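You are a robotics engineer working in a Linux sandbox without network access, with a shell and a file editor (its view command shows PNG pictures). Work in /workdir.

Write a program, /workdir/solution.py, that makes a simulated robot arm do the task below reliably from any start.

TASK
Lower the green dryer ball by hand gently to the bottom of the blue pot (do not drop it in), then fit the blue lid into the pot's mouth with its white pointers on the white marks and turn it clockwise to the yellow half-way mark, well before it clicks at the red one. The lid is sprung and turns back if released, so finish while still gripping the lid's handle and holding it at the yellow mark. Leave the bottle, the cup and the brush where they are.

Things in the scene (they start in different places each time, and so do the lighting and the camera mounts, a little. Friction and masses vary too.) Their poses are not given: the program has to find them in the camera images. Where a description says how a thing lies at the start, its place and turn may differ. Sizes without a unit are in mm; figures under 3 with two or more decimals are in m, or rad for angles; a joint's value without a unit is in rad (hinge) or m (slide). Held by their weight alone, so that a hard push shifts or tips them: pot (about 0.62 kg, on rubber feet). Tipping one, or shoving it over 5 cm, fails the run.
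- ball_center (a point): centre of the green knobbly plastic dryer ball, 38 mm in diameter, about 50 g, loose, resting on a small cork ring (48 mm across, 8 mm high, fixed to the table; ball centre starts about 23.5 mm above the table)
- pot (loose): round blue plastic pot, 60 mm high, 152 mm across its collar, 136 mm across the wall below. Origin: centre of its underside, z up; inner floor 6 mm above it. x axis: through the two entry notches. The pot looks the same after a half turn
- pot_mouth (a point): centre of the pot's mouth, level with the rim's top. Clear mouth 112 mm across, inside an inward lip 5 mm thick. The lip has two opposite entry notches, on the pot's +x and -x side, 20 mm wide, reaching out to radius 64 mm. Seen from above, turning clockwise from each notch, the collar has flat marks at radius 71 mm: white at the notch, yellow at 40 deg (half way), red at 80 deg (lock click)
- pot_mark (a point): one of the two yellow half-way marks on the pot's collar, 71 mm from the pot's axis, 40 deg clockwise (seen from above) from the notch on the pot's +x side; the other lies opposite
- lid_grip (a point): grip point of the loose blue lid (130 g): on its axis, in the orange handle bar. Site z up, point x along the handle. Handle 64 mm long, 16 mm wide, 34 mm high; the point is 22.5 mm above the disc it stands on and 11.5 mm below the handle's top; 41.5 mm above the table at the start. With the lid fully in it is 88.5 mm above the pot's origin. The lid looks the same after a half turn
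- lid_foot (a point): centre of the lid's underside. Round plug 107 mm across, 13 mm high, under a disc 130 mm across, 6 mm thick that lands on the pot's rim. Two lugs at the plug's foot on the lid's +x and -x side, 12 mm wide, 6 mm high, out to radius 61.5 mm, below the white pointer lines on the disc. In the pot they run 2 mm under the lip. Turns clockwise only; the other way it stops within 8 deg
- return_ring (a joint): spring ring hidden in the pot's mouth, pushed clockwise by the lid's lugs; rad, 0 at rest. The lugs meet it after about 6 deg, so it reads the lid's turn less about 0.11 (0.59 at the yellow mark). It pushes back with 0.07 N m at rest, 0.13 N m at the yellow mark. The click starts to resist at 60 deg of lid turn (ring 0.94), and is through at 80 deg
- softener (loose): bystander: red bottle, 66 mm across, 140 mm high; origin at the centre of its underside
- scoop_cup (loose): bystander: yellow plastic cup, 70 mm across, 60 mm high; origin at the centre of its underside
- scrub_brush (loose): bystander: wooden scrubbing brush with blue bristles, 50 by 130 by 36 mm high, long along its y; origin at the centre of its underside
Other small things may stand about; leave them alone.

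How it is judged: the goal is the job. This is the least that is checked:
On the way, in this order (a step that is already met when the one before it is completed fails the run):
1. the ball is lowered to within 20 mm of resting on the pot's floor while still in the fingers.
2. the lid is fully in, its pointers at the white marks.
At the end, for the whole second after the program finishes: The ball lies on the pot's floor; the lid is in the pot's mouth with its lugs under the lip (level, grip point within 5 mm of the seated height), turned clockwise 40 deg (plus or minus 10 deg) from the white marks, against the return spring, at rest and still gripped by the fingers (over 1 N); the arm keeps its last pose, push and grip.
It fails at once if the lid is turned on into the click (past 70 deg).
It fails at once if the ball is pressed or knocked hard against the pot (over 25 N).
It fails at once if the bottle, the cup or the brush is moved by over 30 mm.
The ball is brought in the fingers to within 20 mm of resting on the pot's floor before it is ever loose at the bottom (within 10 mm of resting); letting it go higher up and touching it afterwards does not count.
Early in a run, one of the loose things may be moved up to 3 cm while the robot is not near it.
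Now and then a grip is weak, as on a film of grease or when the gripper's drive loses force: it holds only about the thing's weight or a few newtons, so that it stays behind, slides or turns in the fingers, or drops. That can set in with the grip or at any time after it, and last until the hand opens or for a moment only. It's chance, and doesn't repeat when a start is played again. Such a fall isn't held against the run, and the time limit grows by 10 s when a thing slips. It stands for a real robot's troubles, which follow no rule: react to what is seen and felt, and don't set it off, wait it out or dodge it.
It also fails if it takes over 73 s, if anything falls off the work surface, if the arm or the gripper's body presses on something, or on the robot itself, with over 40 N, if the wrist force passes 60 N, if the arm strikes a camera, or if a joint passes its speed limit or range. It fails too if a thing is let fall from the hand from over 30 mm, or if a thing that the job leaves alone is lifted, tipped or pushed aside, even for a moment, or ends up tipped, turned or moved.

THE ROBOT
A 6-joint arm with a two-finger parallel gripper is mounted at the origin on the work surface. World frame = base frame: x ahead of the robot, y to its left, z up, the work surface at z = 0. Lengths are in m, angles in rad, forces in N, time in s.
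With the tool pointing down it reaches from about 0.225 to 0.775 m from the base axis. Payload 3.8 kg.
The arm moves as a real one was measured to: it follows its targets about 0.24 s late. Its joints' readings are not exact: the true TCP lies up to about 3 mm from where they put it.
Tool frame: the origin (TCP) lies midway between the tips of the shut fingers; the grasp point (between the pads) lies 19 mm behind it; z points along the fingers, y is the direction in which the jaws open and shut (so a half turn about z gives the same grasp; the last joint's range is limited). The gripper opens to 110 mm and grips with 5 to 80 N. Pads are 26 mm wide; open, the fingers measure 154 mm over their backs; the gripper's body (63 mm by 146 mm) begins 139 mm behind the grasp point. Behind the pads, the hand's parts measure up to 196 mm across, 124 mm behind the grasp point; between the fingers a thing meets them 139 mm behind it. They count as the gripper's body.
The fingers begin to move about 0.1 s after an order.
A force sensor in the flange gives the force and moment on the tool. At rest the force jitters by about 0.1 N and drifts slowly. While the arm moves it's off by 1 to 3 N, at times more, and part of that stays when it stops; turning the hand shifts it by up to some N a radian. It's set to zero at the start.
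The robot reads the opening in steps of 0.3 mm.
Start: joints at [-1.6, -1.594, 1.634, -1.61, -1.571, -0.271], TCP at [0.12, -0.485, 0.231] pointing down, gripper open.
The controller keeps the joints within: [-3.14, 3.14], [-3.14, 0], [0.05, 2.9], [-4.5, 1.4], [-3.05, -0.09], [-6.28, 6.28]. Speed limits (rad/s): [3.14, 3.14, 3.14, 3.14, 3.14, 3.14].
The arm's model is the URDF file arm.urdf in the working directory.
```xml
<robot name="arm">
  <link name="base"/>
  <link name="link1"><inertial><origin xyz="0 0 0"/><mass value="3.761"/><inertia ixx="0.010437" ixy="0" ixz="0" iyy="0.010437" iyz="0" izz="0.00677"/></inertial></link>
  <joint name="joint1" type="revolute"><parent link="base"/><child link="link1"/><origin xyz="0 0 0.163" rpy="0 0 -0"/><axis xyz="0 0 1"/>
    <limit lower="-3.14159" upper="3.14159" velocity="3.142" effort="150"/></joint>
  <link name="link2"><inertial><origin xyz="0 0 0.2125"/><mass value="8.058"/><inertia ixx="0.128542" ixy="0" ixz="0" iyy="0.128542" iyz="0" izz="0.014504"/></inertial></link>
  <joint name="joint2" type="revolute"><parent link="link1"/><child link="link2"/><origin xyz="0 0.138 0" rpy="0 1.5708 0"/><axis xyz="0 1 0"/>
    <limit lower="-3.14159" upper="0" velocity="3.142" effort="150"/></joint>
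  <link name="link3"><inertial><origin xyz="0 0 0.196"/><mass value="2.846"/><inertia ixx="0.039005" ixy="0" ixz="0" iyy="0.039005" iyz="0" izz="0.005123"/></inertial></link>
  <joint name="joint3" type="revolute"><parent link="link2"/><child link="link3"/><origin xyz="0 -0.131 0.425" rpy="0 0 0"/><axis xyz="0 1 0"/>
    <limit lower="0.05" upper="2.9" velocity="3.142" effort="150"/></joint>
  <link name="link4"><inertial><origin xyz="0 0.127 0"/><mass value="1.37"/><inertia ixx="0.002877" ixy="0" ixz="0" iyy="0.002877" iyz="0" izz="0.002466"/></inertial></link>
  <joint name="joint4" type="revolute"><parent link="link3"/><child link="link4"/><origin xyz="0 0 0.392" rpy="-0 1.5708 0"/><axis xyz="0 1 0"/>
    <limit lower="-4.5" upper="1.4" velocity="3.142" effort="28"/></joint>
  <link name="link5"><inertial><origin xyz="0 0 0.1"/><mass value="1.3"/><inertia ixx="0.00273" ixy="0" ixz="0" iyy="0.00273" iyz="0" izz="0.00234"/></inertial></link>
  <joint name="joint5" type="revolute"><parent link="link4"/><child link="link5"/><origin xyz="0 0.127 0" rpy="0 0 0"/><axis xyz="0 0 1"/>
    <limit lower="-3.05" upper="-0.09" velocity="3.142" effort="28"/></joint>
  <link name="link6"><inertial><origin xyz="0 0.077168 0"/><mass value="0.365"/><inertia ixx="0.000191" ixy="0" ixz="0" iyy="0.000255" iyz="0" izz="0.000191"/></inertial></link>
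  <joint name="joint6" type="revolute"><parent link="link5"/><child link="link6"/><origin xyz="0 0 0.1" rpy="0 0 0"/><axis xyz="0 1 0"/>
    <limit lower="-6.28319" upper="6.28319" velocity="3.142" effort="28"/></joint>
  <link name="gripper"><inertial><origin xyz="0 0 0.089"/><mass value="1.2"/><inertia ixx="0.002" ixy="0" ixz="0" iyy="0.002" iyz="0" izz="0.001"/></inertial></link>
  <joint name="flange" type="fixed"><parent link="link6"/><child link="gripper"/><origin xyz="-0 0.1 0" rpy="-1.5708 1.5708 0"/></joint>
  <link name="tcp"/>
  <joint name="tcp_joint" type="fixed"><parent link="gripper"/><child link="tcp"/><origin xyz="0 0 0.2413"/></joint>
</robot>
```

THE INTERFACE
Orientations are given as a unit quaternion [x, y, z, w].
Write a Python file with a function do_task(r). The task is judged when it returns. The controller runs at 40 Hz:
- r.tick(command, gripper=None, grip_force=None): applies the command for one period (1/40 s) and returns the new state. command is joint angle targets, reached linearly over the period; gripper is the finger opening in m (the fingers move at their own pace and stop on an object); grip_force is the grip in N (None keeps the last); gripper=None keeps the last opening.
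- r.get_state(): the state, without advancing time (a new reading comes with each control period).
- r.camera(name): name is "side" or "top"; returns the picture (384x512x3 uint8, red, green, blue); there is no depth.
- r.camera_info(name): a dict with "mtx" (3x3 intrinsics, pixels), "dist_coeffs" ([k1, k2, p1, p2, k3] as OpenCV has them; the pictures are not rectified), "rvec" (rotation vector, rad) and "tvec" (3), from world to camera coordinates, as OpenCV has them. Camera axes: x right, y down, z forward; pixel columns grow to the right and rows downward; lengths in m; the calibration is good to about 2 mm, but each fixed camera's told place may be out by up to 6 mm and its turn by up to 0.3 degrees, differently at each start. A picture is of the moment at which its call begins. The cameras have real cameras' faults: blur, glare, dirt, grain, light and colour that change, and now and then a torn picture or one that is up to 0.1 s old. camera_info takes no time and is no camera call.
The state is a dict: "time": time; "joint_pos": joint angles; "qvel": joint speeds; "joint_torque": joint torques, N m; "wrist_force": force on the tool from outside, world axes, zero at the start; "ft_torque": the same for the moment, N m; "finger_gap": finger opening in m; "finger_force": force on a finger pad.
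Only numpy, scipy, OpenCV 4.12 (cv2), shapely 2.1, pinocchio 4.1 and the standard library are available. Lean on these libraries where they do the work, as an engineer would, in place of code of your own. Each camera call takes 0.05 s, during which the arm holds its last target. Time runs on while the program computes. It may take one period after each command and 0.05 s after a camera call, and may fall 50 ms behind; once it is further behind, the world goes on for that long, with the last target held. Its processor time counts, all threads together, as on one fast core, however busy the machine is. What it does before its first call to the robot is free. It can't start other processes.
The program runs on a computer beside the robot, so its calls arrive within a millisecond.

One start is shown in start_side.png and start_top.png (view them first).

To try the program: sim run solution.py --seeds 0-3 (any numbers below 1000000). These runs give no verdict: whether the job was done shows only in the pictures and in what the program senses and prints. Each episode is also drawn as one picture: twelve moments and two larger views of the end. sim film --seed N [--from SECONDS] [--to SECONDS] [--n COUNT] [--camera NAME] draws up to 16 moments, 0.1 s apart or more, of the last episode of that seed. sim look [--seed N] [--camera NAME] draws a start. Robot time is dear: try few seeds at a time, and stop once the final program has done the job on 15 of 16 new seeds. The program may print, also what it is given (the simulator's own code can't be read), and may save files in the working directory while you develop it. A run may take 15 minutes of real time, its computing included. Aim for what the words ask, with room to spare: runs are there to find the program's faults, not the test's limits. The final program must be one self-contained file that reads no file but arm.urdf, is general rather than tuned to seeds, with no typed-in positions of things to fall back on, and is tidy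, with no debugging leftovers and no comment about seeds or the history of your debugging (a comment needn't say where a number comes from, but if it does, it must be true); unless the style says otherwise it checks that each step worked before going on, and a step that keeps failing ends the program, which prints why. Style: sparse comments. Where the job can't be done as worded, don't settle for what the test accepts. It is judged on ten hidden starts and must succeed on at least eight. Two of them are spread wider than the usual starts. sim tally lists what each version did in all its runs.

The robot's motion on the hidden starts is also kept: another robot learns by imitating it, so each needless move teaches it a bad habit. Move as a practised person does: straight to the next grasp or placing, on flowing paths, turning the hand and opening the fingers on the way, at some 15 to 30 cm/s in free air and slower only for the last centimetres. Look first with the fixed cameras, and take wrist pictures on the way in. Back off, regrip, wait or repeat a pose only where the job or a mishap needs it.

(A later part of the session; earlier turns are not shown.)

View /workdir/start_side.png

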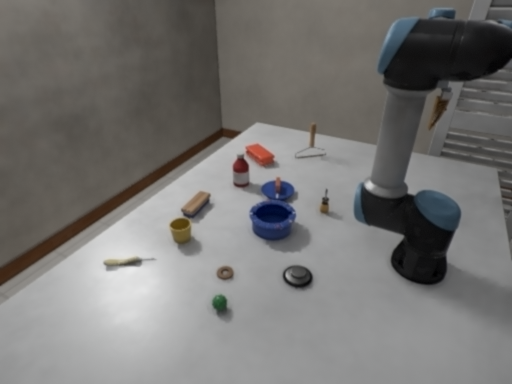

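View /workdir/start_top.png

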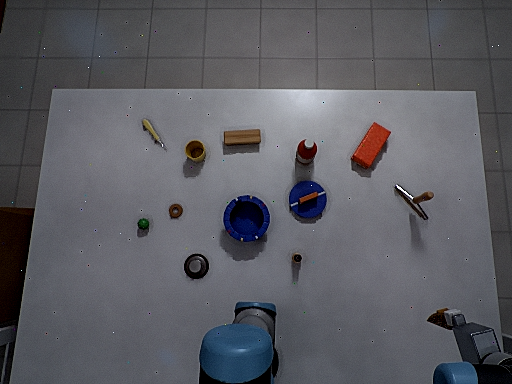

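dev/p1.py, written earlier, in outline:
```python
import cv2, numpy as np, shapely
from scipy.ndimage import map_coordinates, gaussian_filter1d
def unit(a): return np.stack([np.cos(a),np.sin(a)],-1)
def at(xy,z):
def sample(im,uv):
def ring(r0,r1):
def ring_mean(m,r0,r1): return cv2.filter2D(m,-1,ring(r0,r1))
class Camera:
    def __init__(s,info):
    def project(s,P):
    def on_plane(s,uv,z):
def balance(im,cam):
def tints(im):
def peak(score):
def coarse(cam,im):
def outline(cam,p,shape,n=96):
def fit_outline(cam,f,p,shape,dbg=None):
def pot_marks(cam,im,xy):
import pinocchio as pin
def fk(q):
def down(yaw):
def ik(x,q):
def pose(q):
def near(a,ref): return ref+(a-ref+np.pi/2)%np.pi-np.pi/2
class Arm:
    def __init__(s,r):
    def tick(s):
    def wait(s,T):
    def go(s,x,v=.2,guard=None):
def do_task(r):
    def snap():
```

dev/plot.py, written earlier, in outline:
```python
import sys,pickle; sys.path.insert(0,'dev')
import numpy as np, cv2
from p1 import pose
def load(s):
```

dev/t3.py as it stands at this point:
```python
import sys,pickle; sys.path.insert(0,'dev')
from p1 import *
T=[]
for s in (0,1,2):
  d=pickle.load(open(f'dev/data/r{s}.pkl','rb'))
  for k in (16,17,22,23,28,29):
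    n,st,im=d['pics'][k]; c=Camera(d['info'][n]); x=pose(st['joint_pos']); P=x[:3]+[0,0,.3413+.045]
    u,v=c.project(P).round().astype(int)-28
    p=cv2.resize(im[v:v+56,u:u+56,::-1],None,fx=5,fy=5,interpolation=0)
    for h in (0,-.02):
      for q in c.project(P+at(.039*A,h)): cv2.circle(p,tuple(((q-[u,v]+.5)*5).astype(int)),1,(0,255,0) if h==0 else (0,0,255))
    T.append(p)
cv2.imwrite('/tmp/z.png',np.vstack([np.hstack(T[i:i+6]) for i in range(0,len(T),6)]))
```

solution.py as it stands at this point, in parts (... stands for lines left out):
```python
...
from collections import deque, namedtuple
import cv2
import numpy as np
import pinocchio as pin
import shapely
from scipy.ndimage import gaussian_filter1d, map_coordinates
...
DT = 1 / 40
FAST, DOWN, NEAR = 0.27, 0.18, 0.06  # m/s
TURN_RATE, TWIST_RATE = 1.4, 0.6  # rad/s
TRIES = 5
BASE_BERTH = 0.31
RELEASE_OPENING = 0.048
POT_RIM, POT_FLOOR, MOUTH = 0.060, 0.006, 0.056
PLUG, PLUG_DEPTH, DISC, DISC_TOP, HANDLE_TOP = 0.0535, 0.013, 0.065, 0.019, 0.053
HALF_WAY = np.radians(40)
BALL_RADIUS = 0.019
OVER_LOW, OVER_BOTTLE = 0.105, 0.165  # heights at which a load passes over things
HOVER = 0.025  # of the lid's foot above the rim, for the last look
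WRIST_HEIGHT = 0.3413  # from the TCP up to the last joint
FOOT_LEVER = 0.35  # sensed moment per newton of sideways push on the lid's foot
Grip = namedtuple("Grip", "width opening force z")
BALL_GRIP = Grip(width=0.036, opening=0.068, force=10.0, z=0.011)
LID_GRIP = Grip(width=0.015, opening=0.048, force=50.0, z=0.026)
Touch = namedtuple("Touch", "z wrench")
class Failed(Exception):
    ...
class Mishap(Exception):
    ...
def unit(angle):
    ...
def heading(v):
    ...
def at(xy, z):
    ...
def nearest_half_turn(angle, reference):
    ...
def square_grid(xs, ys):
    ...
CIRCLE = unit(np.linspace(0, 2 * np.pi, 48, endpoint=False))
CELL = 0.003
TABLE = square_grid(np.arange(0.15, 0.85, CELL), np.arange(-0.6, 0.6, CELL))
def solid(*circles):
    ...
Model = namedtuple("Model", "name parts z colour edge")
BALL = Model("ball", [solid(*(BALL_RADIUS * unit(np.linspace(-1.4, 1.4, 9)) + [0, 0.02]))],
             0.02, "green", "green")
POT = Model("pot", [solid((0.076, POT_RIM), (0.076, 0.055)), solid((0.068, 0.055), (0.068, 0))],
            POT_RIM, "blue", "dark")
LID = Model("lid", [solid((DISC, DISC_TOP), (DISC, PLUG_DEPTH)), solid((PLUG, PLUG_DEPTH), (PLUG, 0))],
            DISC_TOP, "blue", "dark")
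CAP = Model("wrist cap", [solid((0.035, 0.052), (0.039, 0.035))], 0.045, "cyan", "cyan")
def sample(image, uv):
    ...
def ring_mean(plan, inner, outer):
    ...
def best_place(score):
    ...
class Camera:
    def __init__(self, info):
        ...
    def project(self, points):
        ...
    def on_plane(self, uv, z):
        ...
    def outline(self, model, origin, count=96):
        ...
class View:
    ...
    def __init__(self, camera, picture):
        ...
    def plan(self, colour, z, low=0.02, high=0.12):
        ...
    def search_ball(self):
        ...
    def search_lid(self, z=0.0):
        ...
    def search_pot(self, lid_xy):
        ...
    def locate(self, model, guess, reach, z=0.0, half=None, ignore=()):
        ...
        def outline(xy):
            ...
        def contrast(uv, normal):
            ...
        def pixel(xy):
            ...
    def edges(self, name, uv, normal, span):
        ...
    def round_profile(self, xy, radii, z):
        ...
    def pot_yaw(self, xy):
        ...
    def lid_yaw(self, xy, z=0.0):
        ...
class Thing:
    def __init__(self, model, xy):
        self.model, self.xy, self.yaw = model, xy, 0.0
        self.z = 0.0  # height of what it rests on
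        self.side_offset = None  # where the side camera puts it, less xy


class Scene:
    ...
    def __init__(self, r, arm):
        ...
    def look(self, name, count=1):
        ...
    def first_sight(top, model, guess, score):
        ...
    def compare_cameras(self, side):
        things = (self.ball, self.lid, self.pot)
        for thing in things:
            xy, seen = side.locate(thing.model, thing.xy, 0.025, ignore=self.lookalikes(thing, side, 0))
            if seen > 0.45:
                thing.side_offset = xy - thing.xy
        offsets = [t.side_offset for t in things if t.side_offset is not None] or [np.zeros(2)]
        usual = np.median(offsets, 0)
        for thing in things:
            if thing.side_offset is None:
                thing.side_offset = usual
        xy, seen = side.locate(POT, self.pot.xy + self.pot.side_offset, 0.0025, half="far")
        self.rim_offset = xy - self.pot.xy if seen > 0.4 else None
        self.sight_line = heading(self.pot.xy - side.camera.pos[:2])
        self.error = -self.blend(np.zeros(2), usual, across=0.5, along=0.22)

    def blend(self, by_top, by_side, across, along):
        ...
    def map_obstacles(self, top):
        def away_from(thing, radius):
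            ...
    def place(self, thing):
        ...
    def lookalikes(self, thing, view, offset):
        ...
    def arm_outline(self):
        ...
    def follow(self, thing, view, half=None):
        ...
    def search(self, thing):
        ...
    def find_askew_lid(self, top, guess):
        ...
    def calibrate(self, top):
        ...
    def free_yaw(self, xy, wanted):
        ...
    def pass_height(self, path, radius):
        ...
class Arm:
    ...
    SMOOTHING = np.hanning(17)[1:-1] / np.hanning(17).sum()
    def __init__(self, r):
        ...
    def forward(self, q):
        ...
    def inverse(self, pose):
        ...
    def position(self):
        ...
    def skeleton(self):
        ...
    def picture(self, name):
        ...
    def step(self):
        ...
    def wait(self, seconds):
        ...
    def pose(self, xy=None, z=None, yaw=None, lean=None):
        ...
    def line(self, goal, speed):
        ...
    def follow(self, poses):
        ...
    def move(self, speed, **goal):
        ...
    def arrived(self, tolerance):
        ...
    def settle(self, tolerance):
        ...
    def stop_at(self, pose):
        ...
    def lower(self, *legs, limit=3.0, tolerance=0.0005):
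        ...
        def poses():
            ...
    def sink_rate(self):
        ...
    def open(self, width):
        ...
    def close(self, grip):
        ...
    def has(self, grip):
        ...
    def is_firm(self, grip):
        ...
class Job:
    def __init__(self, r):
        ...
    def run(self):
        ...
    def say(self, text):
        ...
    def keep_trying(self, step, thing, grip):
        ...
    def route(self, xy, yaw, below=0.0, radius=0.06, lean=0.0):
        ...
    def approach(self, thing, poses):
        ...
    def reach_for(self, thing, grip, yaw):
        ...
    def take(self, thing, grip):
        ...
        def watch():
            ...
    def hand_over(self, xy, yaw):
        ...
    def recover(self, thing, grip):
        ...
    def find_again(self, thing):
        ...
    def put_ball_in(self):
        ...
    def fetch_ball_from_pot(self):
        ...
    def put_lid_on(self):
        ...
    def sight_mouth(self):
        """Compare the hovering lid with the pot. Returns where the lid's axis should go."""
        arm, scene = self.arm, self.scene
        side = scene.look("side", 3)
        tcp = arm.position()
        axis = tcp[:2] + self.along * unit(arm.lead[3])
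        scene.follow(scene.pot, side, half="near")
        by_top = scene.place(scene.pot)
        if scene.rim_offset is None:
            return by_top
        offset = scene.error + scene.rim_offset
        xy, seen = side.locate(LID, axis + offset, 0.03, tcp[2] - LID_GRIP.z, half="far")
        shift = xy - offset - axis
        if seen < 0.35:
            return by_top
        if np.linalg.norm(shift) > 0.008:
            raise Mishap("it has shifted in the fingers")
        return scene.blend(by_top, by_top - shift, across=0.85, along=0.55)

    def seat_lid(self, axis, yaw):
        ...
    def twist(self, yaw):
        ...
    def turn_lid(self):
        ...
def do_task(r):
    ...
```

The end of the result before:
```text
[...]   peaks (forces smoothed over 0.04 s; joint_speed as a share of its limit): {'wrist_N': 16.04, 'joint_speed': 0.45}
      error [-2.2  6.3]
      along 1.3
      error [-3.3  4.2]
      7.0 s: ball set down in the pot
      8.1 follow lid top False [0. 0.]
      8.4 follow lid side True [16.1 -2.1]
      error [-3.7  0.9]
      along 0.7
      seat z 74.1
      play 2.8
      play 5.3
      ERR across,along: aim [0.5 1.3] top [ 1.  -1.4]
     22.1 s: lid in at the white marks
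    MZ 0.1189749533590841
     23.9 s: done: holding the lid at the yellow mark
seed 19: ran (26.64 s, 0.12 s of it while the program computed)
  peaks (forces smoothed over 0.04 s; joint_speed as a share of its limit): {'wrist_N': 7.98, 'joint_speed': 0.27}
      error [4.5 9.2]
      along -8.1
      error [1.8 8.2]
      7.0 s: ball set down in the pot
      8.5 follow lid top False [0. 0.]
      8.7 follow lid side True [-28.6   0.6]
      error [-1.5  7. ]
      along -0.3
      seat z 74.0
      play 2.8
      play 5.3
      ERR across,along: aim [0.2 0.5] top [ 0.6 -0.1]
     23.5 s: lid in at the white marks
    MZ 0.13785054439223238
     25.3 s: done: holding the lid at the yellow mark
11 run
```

```bash
cd /workdir; mkdir -p dev/gt; for s in 2 4 7 8 9 10 11 12 13 14 15 16 17 18 19; do cp dev/data/r$s.pkl dev/gt/; done
cat > dev/t7.py <<'E'
import sys,pickle,glob; sys.path.insert(0,'.'); sys.path.insert(0,'dev')
import solution as so
from solution import *
from p1 import pose
np.set_printoptions(precision=1,suppress=True,linewidth=200)
def loadall():
  out=[]
  for s in (4,7,8,9,10,11,12,13,14,15,16,17,18,19):
    d=pickle.load(open(f'dev/gt/r{s}.pkl','rb')); N=d['notes']; P=d['pics']; c={n:Camera(d['info'][n]) for n in d['info']}
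    med=lambda k: np.median([P[k+i][2] for i in range(3)],0)
    k=N['hover_pic']; D=dict(s=s,N=N,P=P,c=c,top0=View(c['top'],med(0)),side0=View(c['side'],med(3)),hov=View(c['side'],med(k)),x=pose(P[k+1][1]['joint_pos']),d=d)
    lid=D['top0'].search_lid(); D['pot0']=D['top0'].locate(POT,D['top0'].search_pot(lid[0])[0],.005)[0]; D['lid0']=D['top0'].locate(LID,lid[0],.005)[0]
    D['ax']=unit(N['sight']+np.array([np.pi/2,0])); out.append(D)
  return out
def setf(v,f):
    r,g,b=cv2.split(v.rgb); v.maps['dark']=f(r,g,b)
if __name__=='__main__':
  A=loadall()
  Y=lambda r,g,b:.3*r+.6*g+.1*b
  for name,f in (('Y2',lambda *c:-Y(*c)**2),('Y1',lambda *c:-Y(*c)),('Y1.5',lambda *c:-Y(*c)**1.5),('Y3',lambda *c:-Y(*c)**3),('R2',lambda r,g,b:-r*r),('B-R',lambda r,g,b:b-r),('.4B-R',lambda r,g,b:.4*b*b-r*r)):
   for ph in ('far',None):
    E=[]
    for D in A:
        N=D['N']; setf(D['side0'],f); setf(D['hov'],f)
        p=D['side0'].locate(POT,D['pot0']+N['side_offset'],.0025,half=ph)[0]+N['pot']-D['pot0']
        l,seen=D['hov'].locate(LID,D['x'][:2]+N['error']+N['rim_offset'],.01,D['x'][2]-LID_GRIP.z,half='far')
        E.append(D['ax']@(D['x'][:2]+p-l-N['true_tcp'])*1e3)
    E=np.array(E); print(name,ph,E.mean(0),E.std(0).round(2).tolist(),E[:,1])
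  print('top',np.array([D['ax']@(D['N']['by_top']-D['N']['true'])*1e3 for D in A]).T)
  T=[]
  for D in A:
    N=D['N']; z=D['x'][2]-LID_GRIP.z; cam=D['c']['side']; setf(D['hov'],lambda *c:-Y(*c)**2); l,seen=D['hov'].locate(LID,D['x'][:2]+N['error']+N['rim_offset'],.01,z,half='far')
    u0=cam.project(at(l,z)).astype(int)-[28,24]; I=cv2.resize(np.uint8(np.clip(D['hov'].rgb*200,0,255))[u0[1]:u0[1]+50,u0[0]:u0[0]+56,::-1],None,fx=6,fy=6,interpolation=cv2.INTER_CUBIC)
    for q in cam.outline(LID,at(l,z))[0][::2]: cv2.circle(I,tuple(((q-u0+.5)*6).astype(int)),1,(0,255,0))
    cv2.putText(I,'%d %.2f'%(D['s'],seen),(3,15),0,.5,(0,0,255)); T.append(I)
  T+=[T[0]*0]; cv2.imwrite('/tmp/z.png',np.vstack([np.hstack(T[i:i+5]) for i in range(0,15,5)]))
E
python3 dev/t7.py
```

View /tmp/z.png

```text
Y2 far [0.2 2.3] [0.7, 1.12] [ 2.7  1.3  3.3  4.   2.   3.   1.   2.4 -0.2  3.4  1.8  2.1  3.6  1.3]
Y2 None [0.2 2.9] [0.49, 1.63] [4.3 2.2 2.9 6.6 3.8 3.  1.6 2.8 0.7 4.1 1.4 1.4 4.7 0.8]
Y1 far [0.4 2.4] [0.76, 0.93] [2.7 1.7 3.6 3.9 2.  2.2 1.6 2.5 0.7 3.3 1.8 2.  3.7 1.4]
Y1 None [0.4 4.6] [0.75, 1.6] [6.  4.8 4.8 8.  5.8 3.8 3.3 4.6 2.6 5.7 3.1 3.  6.8 2.7]
Y1.5 far [0.3 2.3] [0.69, 0.99] [2.8 1.5 3.5 3.9 2.  2.5 1.2 2.5 0.4 3.3 1.8 2.1 3.5 1.3]
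Y1.5 None [0.3 3.7] [0.6, 1.6] [5.2 3.4 3.8 7.3 4.8 3.3 2.4 3.7 1.7 4.9 2.1 2.2 5.6 1.8]
Y3 far [0.2 2.2] [0.68, 1.16] [ 2.6  0.8  2.9  4.   2.   3.2  1.1  2.4 -0.2  3.5  1.4  2.1  3.5  1.5]
Y3 None [0.2 1.2] [0.4, 1.75] [ 2.8  0.7  0.8  5.3  2.1  1.7 -0.3  1.4 -0.9  2.6 -0.8 -0.1  2.9 -0.9]
R2 far [0.2 2.1] [0.76, 1.39] [ 2.7 -0.9  3.3  3.9  2.   3.1  1.1  2.3 -0.2  3.4  1.6  1.6  3.7  1.3]
R2 None [0.2 2.5] [0.48, 1.64] [4.  1.7 2.6 6.2 3.2 2.7 1.3 2.2 0.2 3.8 1.  0.7 4.3 0.6]
B-R far [0.4 4.3] [1.39, 2.94] [ 7.6  5.3  3.   0.9  4.8  1.8  2.6  2.6 -0.8  7.3  9.   2.4  9.   5.2]
B-R None [1.2 9.7] [2.56, 4.16] [12.8  9.2  5.9  7.6 11.9  6.4  5.   6.5  2.1 12.3 15.6 15.  15.8  9.3]
.4B-R far [0.3 2. ] [0.89, 1.62] [ 3.2 -1.6  3.2  3.9  1.8  3.6  1.2  2.2 -0.4  3.4  1.5  0.8  4.   1.2]
.4B-R None [0.2 1.5] [0.49, 1.69] [ 2.9  0.   1.8  5.4  1.9  2.2  0.7  1.2 -0.7  2.9  0.2 -0.8  3.3  0.2]
top [[ 0.5 -0.3  2.   1.4  1.6  1.1  1.8 -1.1 -1.7  0.1  0.8 -0.6  1.   0.6]
 [-1.4  2.1  1.   4.   1.   1.   0.5  0.8  2.7  1.2  2.   3.2 -1.4 -0.1]]
```

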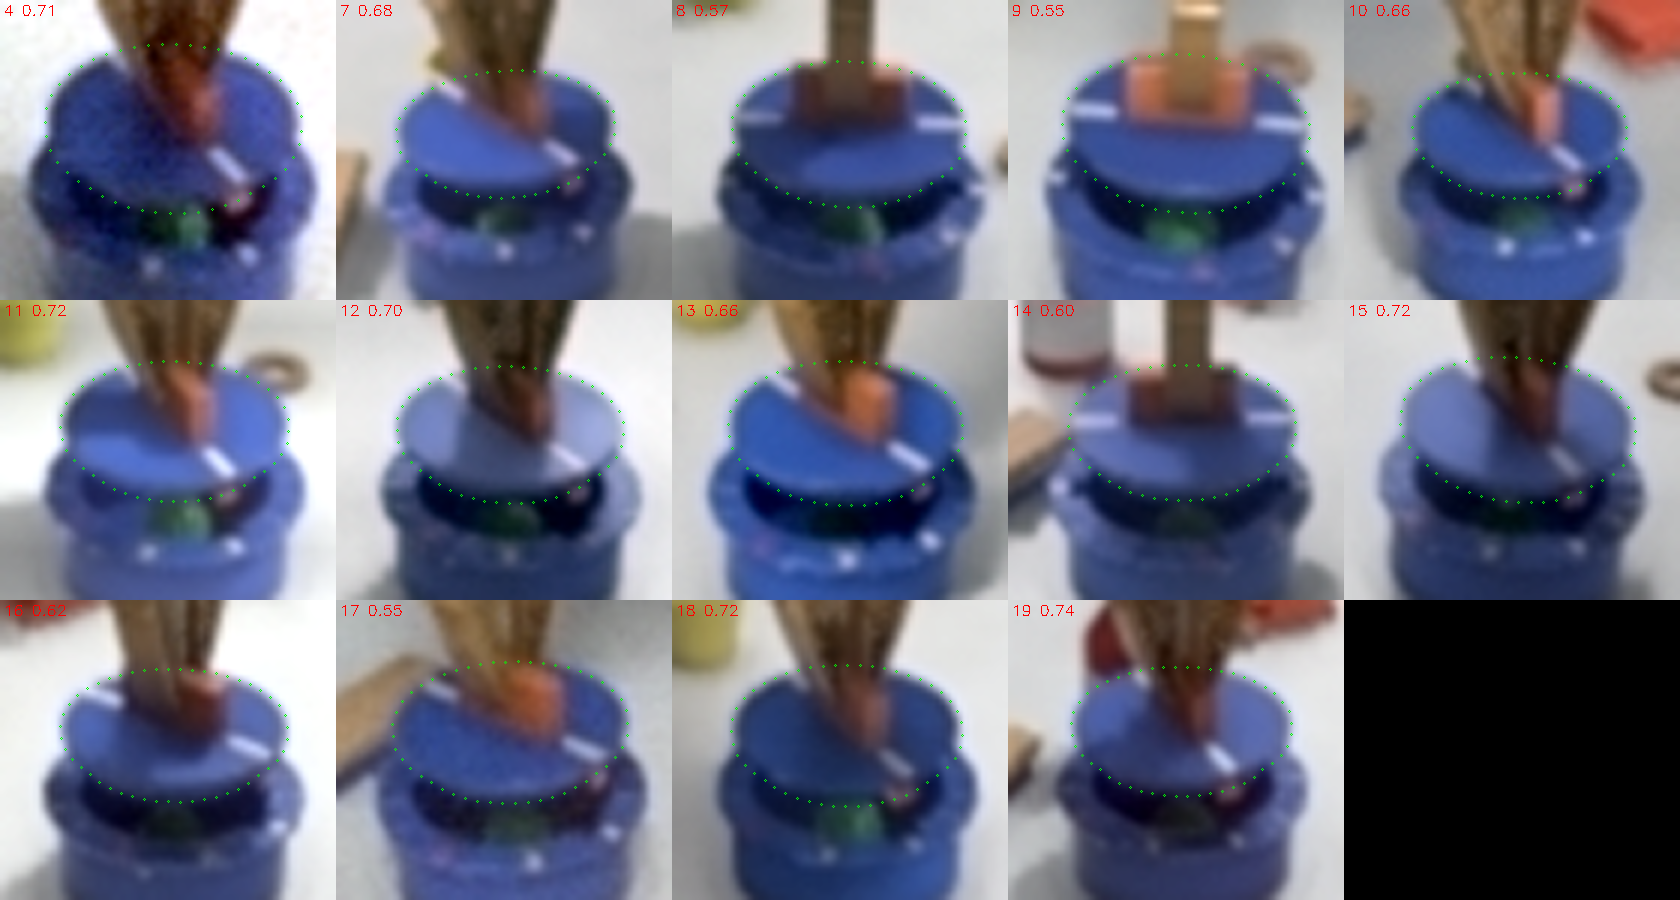

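```bash
cd /workdir; cat > dev/t8.py <<'E'
import sys; sys.path.insert(0,'dev')
from t7 import *
A=loadall()
for D in A:
    N=D['N']; D['caps']=[(View(D['c']['top'],D['P'][k][2]),pose(D['P'][k][1]['joint_pos'])) for k in N['cal'][-3:]]
def run(model,g,show=False):
    E=[];S=[];SE=[]
    for D in A:
        N=D['N']; es=[]
        for v,x in D['caps']:
            xy,seen=v.locate(model,x[:2],.015,x[2]+WRIST_HEIGHT); es.append(g*(xy-x[:2])); S.append(seen)
        lid,lead,_=N['pre_lid']; a=(lid-es[2]-lead[:2])@unit(lead[3])
        E.append(D['ax']@(N['pot']-es[1]-a*unit(N['yaw'])-N['true_tcp'])*1e3); SE.append(np.r_[es[0]-es[1],es[2]-es[1]]*1e3)
    E=np.array(E); return E,np.mean(S),np.min(S),np.std(SE,0)
for edge in('cyan',):
 for circles in (((.035,.052),(.039,.035)),((.035,.058),(.039,.041)),((.035,.046),(.039,.029)),((.035,.052),(.039,.02)),((.037,.052),(.037,.035)),((.038,.05),(.038,.045)),((.033,.054),(.037,.047),(.039,.03)),((.035,.064),(.039,.047))):
  for g in (1,1.15):
    E,m,mn,se=run(Model('c',[solid(*circles)],.045,'cyan',edge),g); print(circles,g,E.mean(0).round(2).tolist(),E.std(0).round(2).tolist(),'%.2f %.2f'%(m,mn),se)
E
python3 dev/t8.py; python3 dev/plot.py 13 0 19; python3 dev/plot.py 15 0 26
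```

View /tmp/plot13.png

View /tmp/plot15.png

```text
((0.035, 0.052), (0.039, 0.035)) 1 [0.63, 0.9] [0.99, 1.24] 0.94 0.81 [1.5 1.1 1.5 1.6]
((0.035, 0.052), (0.039, 0.035)) 1.15 [0.52, 1.18] [1.07, 1.49] 0.94 0.81 [1.7 1.3 1.7 1.8]
((0.035, 0.058), (0.039, 0.041)) 1 [0.97, 0.89] [1.77, 1.98] 0.94 0.80 [1.7 2.8 1.6 3.3]
((0.035, 0.058), (0.039, 0.041)) 1.15 [0.9, 1.17] [1.83, 2.35] 0.94 0.80 [2.  3.2 1.8 3.8]
((0.035, 0.046), (0.039, 0.029)) 1 [0.28, 0.91] [1.85, 1.57] 0.94 0.81 [1.8 1.3 1.6 1.5]
((0.035, 0.046), (0.039, 0.029)) 1.15 [0.12, 1.19] [2.23, 1.81] 0.94 0.81 [2.1 1.5 1.9 1.7]
((0.035, 0.052), (0.039, 0.02)) 1 [-0.22, 0.74] [1.39, 1.13] 0.91 0.77 [1.8 1.2 1.9 1.1]
((0.035, 0.052), (0.039, 0.02)) 1.15 [-0.47, 1.0] [1.58, 1.3] 0.91 0.77 [2.1 1.3 2.2 1.2]
((0.037, 0.052), (0.037, 0.035)) 1 [1.6, 0.87] [1.74, 1.99] 0.94 0.84 [1.7 3.  1.3 3.5]
((0.037, 0.052), (0.037, 0.035)) 1.15 [1.63, 1.14] [1.77, 2.4] 0.94 0.84 [1.9 3.4 1.5 4. ]
((0.038, 0.05), (0.038, 0.045)) 1 [1.85, 0.86] [2.04, 2.45] 0.92 0.80 [1.8 3.8 1.4 4.1]
((0.038, 0.05), (0.038, 0.045)) 1.15 [1.91, 1.14] [2.11, 2.92] 0.92 0.80 [2.1 4.3 1.7 4.7]
((0.033, 0.054), (0.037, 0.047), (0.039, 0.03)) 1 [0.67, 0.9] [1.26, 1.14] 0.94 0.81 [1.6 1.  1.4 1.3]
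((0.033, 0.054), (0.037, 0.047), (0.039, 0.03)) 1.15 [0.57, 1.18] [1.42, 1.38] 0.94 0.81 [1.8 1.2 1.6 1.5]
((0.035, 0.064), (0.039, 0.047)) 1 [1.28, 0.88] [3.17, 3.1] 0.94 0.81 [2.3 4.6 1.9 5.3]
((0.035, 0.064), (0.039, 0.047)) 1.15 [1.26, 1.15] [3.45, 3.64] 0.94 0.81 [2.6 5.3 2.2 6.1]
```

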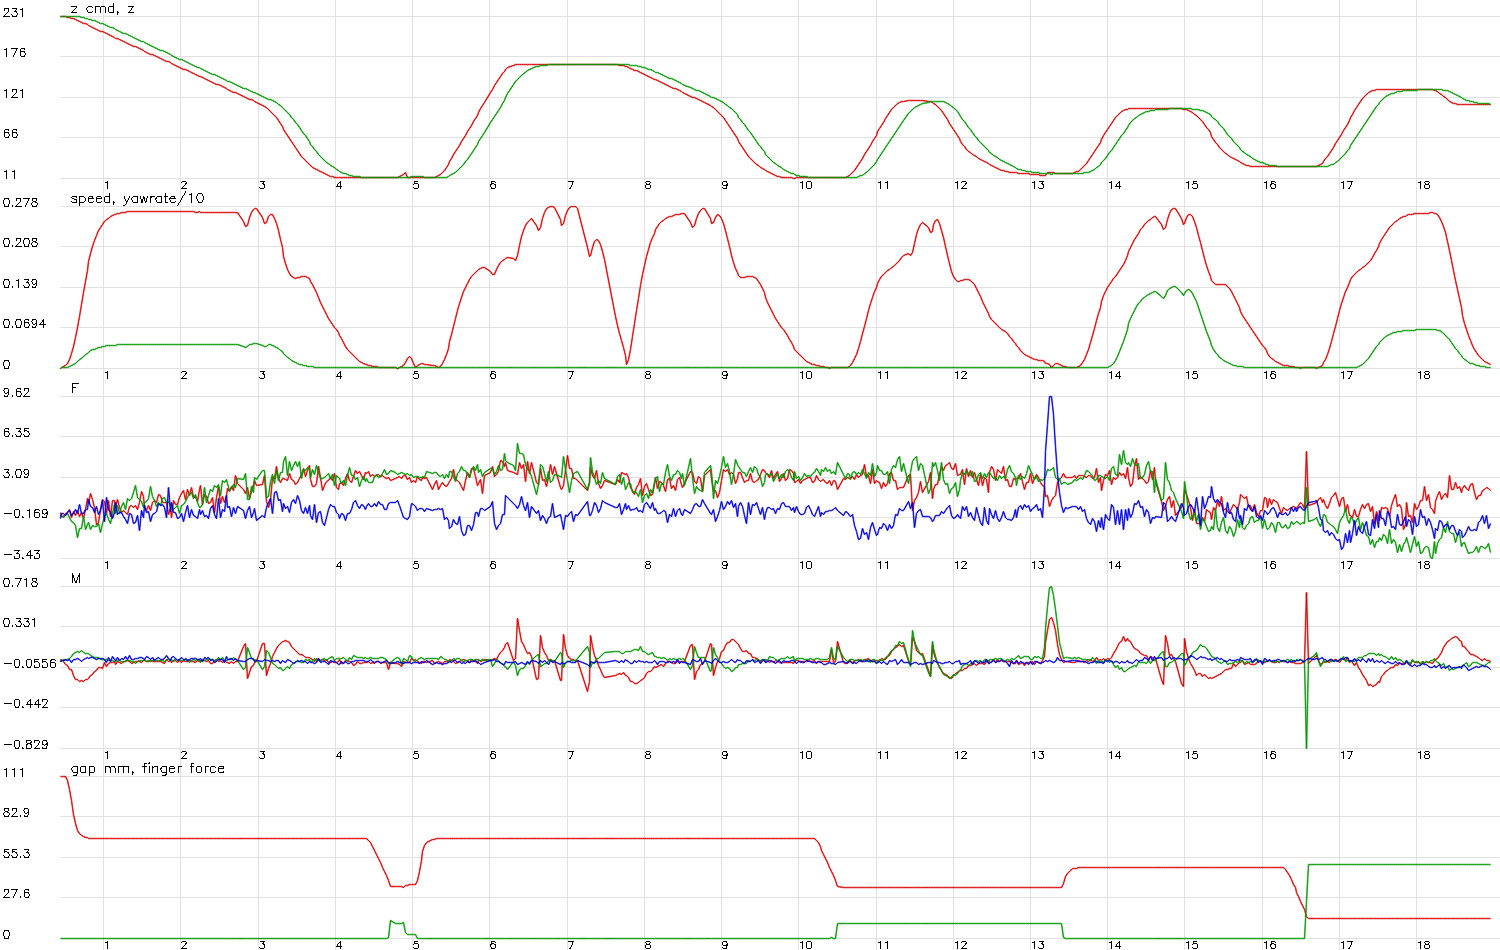

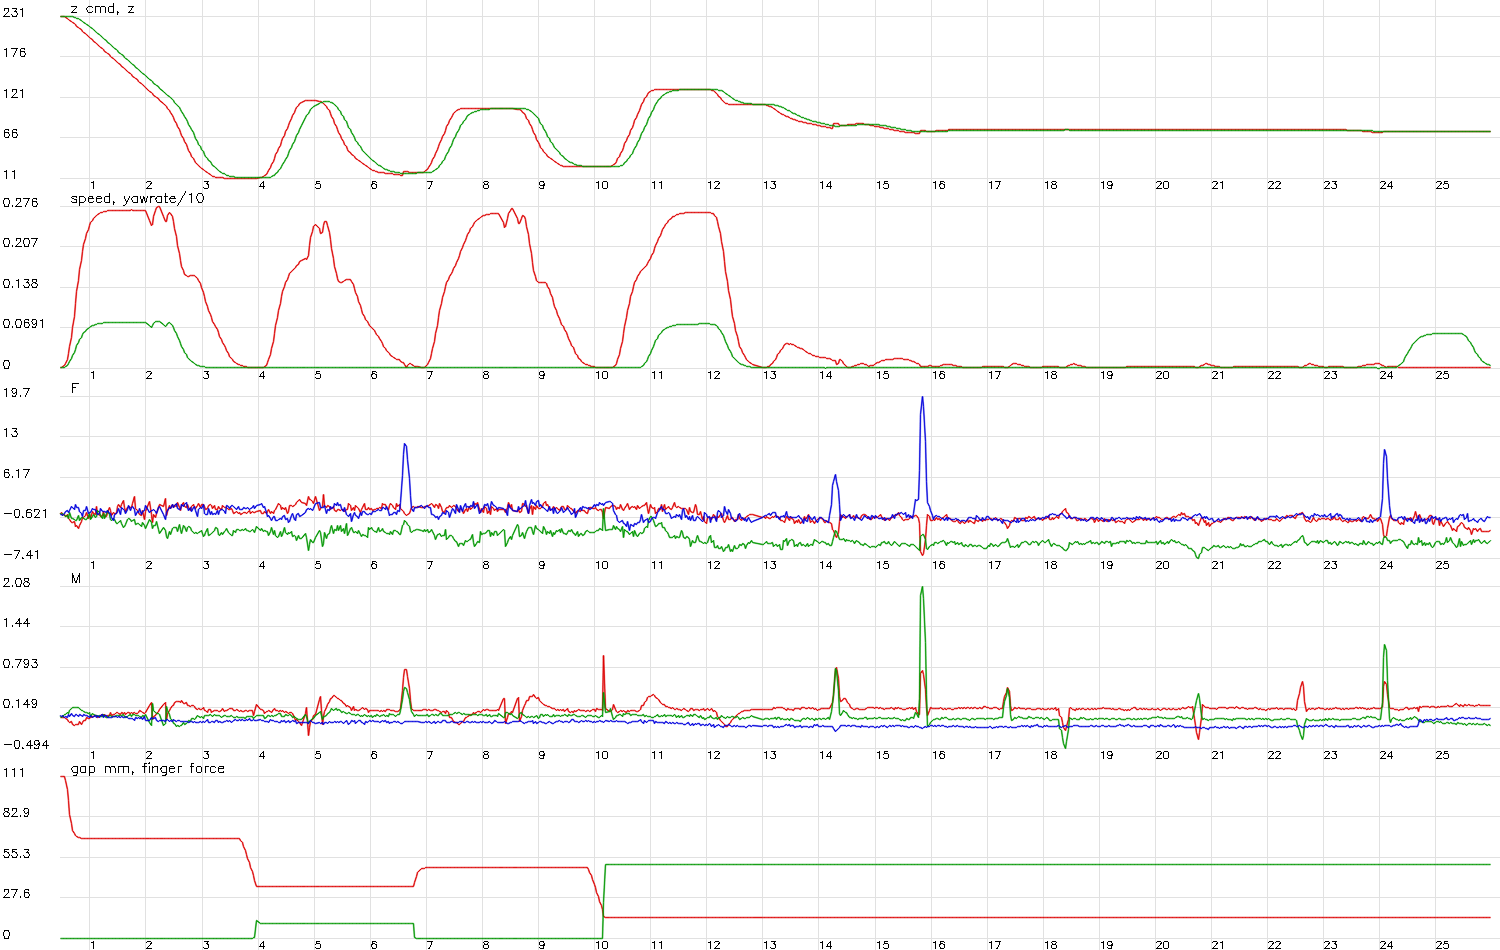

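```bash
cd /workdir; python3 - <<'E'
import sys; sys.path.insert(0,'dev')
from plot import *
np.set_printoptions(precision=2,suppress=True,linewidth=200)
for s in [0]+list(range(2,20)):
    D=load(s); L=D['d']['log']; t=D['t']; f=np.array([l[2] or 0 for l in L]); g=np.array([1 if l[1] is None else l[1] for l in L])
    held=(g==0)&(np.convolve(g==0,np.ones(8),'full')[:len(g)]>=7); dip=held&(np.abs(D['ff']-f)>.2*f)
    yaw=np.unwrap(D['x'][:,3]); k=len(t)-75
    print(s,'dips',[(round(float(t[i]),2),round(float(D['ff'][i]),1)) for i in np.where(dip&~np.roll(dip,1))[0]],'twist Mxy max',np.linalg.norm(D['M'][k:,:2]-D['M'][k-5:k,:2].mean(0),axis=1).max().round(2),'gap',D['gap'][-1].round(4),'ball gap',D['gap'][np.where(held)[0][5]].round(4))
for s in (3,4,5,6,7,8):
    for off,yaw,z,w,a in load(s)['d']['notes'].get('touches',[]):
        if s in(4,7,8): m=w[3:]+np.cross([0,0,.35],w[:3]); print(s,off*1e3,round(z*1e3,1),w,np.array([-m[1],m[0]])/w[2]*1e3)
E
python3 dev/plot.py 13 28.5 31
```

View /tmp/plot13.png

```text
0 dips [] twist Mxy max 0.16 gap 0.0443 ball gap 0.0352
2 dips [(12.46, 20.7)] twist Mxy max 0.78 gap 0.0134 ball gap 0.0349
3 dips [] twist Mxy max 0.67 gap 0.0137 ball gap 0.0352
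4 dips [] twist Mxy max 1.12 gap 0.0137 ball gap 0.0352
5 dips [] twist Mxy max 0.74 gap 0.0137 ball gap 0.0352
6 dips [] twist Mxy max 0.97 gap 0.0137 ball gap 0.0352
7 dips [] twist Mxy max 0.91 gap 0.013 ball gap 0.0346
8 dips [(6.88, 6.0)] twist Mxy max 1.0 gap 0.013 ball gap 0.0352
9 dips [] twist Mxy max 0.59 gap 0.0137 ball gap 0.0352
10 dips [] twist Mxy max 0.63 gap 0.0137 ball gap 0.0352
11 dips [] twist Mxy max 0.73 gap 0.0137 ball gap 0.0352
12 dips [] twist Mxy max 0.67 gap 0.0137 ball gap 0.0352
13 dips [(4.91, 3.9)] twist Mxy max 0.84 gap 0.0134 ball gap 0.0359
14 dips [] twist Mxy max 0.84 gap 0.0137 ball gap 0.0352
15 dips [] twist Mxy max 0.66 gap 0.0137 ball gap 0.0352
16 dips [] twist Mxy max 1.11 gap 0.0137 ball gap 0.0352
17 dips [] twist Mxy max 0.89 gap 0.0134 ball gap 0.0346
18 dips [] twist Mxy max 0.88 gap 0.0137 ball gap 0.0352
19 dips [] twist Mxy max 0.61 gap 0.0137 ball gap 0.0352
4 [-3.46 -1.56] 86.3 [ 1.09  1.09  8.02  0.22  0.08 -0.01] [-57.91 -20.69]
4 [-2.57 -1.27] 85.9 [-0.1  -0.31  0.58  0.01  0.06  0.01] [-47.72 207.2 ]
4 [-0.16 -3.4 ] 85.9 [-1.99  3.12  8.47  0.68  0.86 -0.1 ] [-19.99 -48.61]
7 [-4.56 -1.17] 85.9 [ 0.99  1.26  6.34  0.28 -0.29 -0.02] [ -9.55 -25.55]
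7 [-4.28 -0.28] 85.5 [-0.57 -0.17  1.94 -0.02  0.1  -0.01] [49.4  21.79]
7 [-6.3   0.42] 86.2 [ 1.78  0.16  5.17 -0.02 -0.28  0.  ] [-66.38 -15.48]
7 [-5.4   0.65] 86.0 [ 0.38 -0.24  2.63 -0.05 -0.11 -0.  ] [-8.89 11.24]
7 [-1.97 -1.2 ] 85.7 [ 0.42  0.    1.58  0.07 -0.05 -0.02] [-59.08  43.94]
8 [-3.82 -0.08] 86.3 [ 1.8   0.56  6.41  0.11 -0.25 -0.02] [-58.67 -12.8 ]
8 [-2.91  0.11] 85.9 [-1.16  0.07  1.36 -0.01  0.14  0.01] [194.11 -26.71]
8 [-3.86  0.88] 86.3 [ 2.02 -0.06  4.66 -0.08 -0.24 -0.01] [-100.94  -11.85]
8 [-2.93  0.99] 86.0 [ 0.29 -0.36  1.84 -0.08  0.15  0.01] [-138.     25.52]
8 [1.68 0.68] 81.3 [-2.94 -1.35  5.98 -0.17  0.87  0.02] [25.96 50.49]
8 [1.15 0.46] 80.9 [ 0.29  0.19  2.26  0.1  -0.1  -0.  ] [-0.48 14.85]
```

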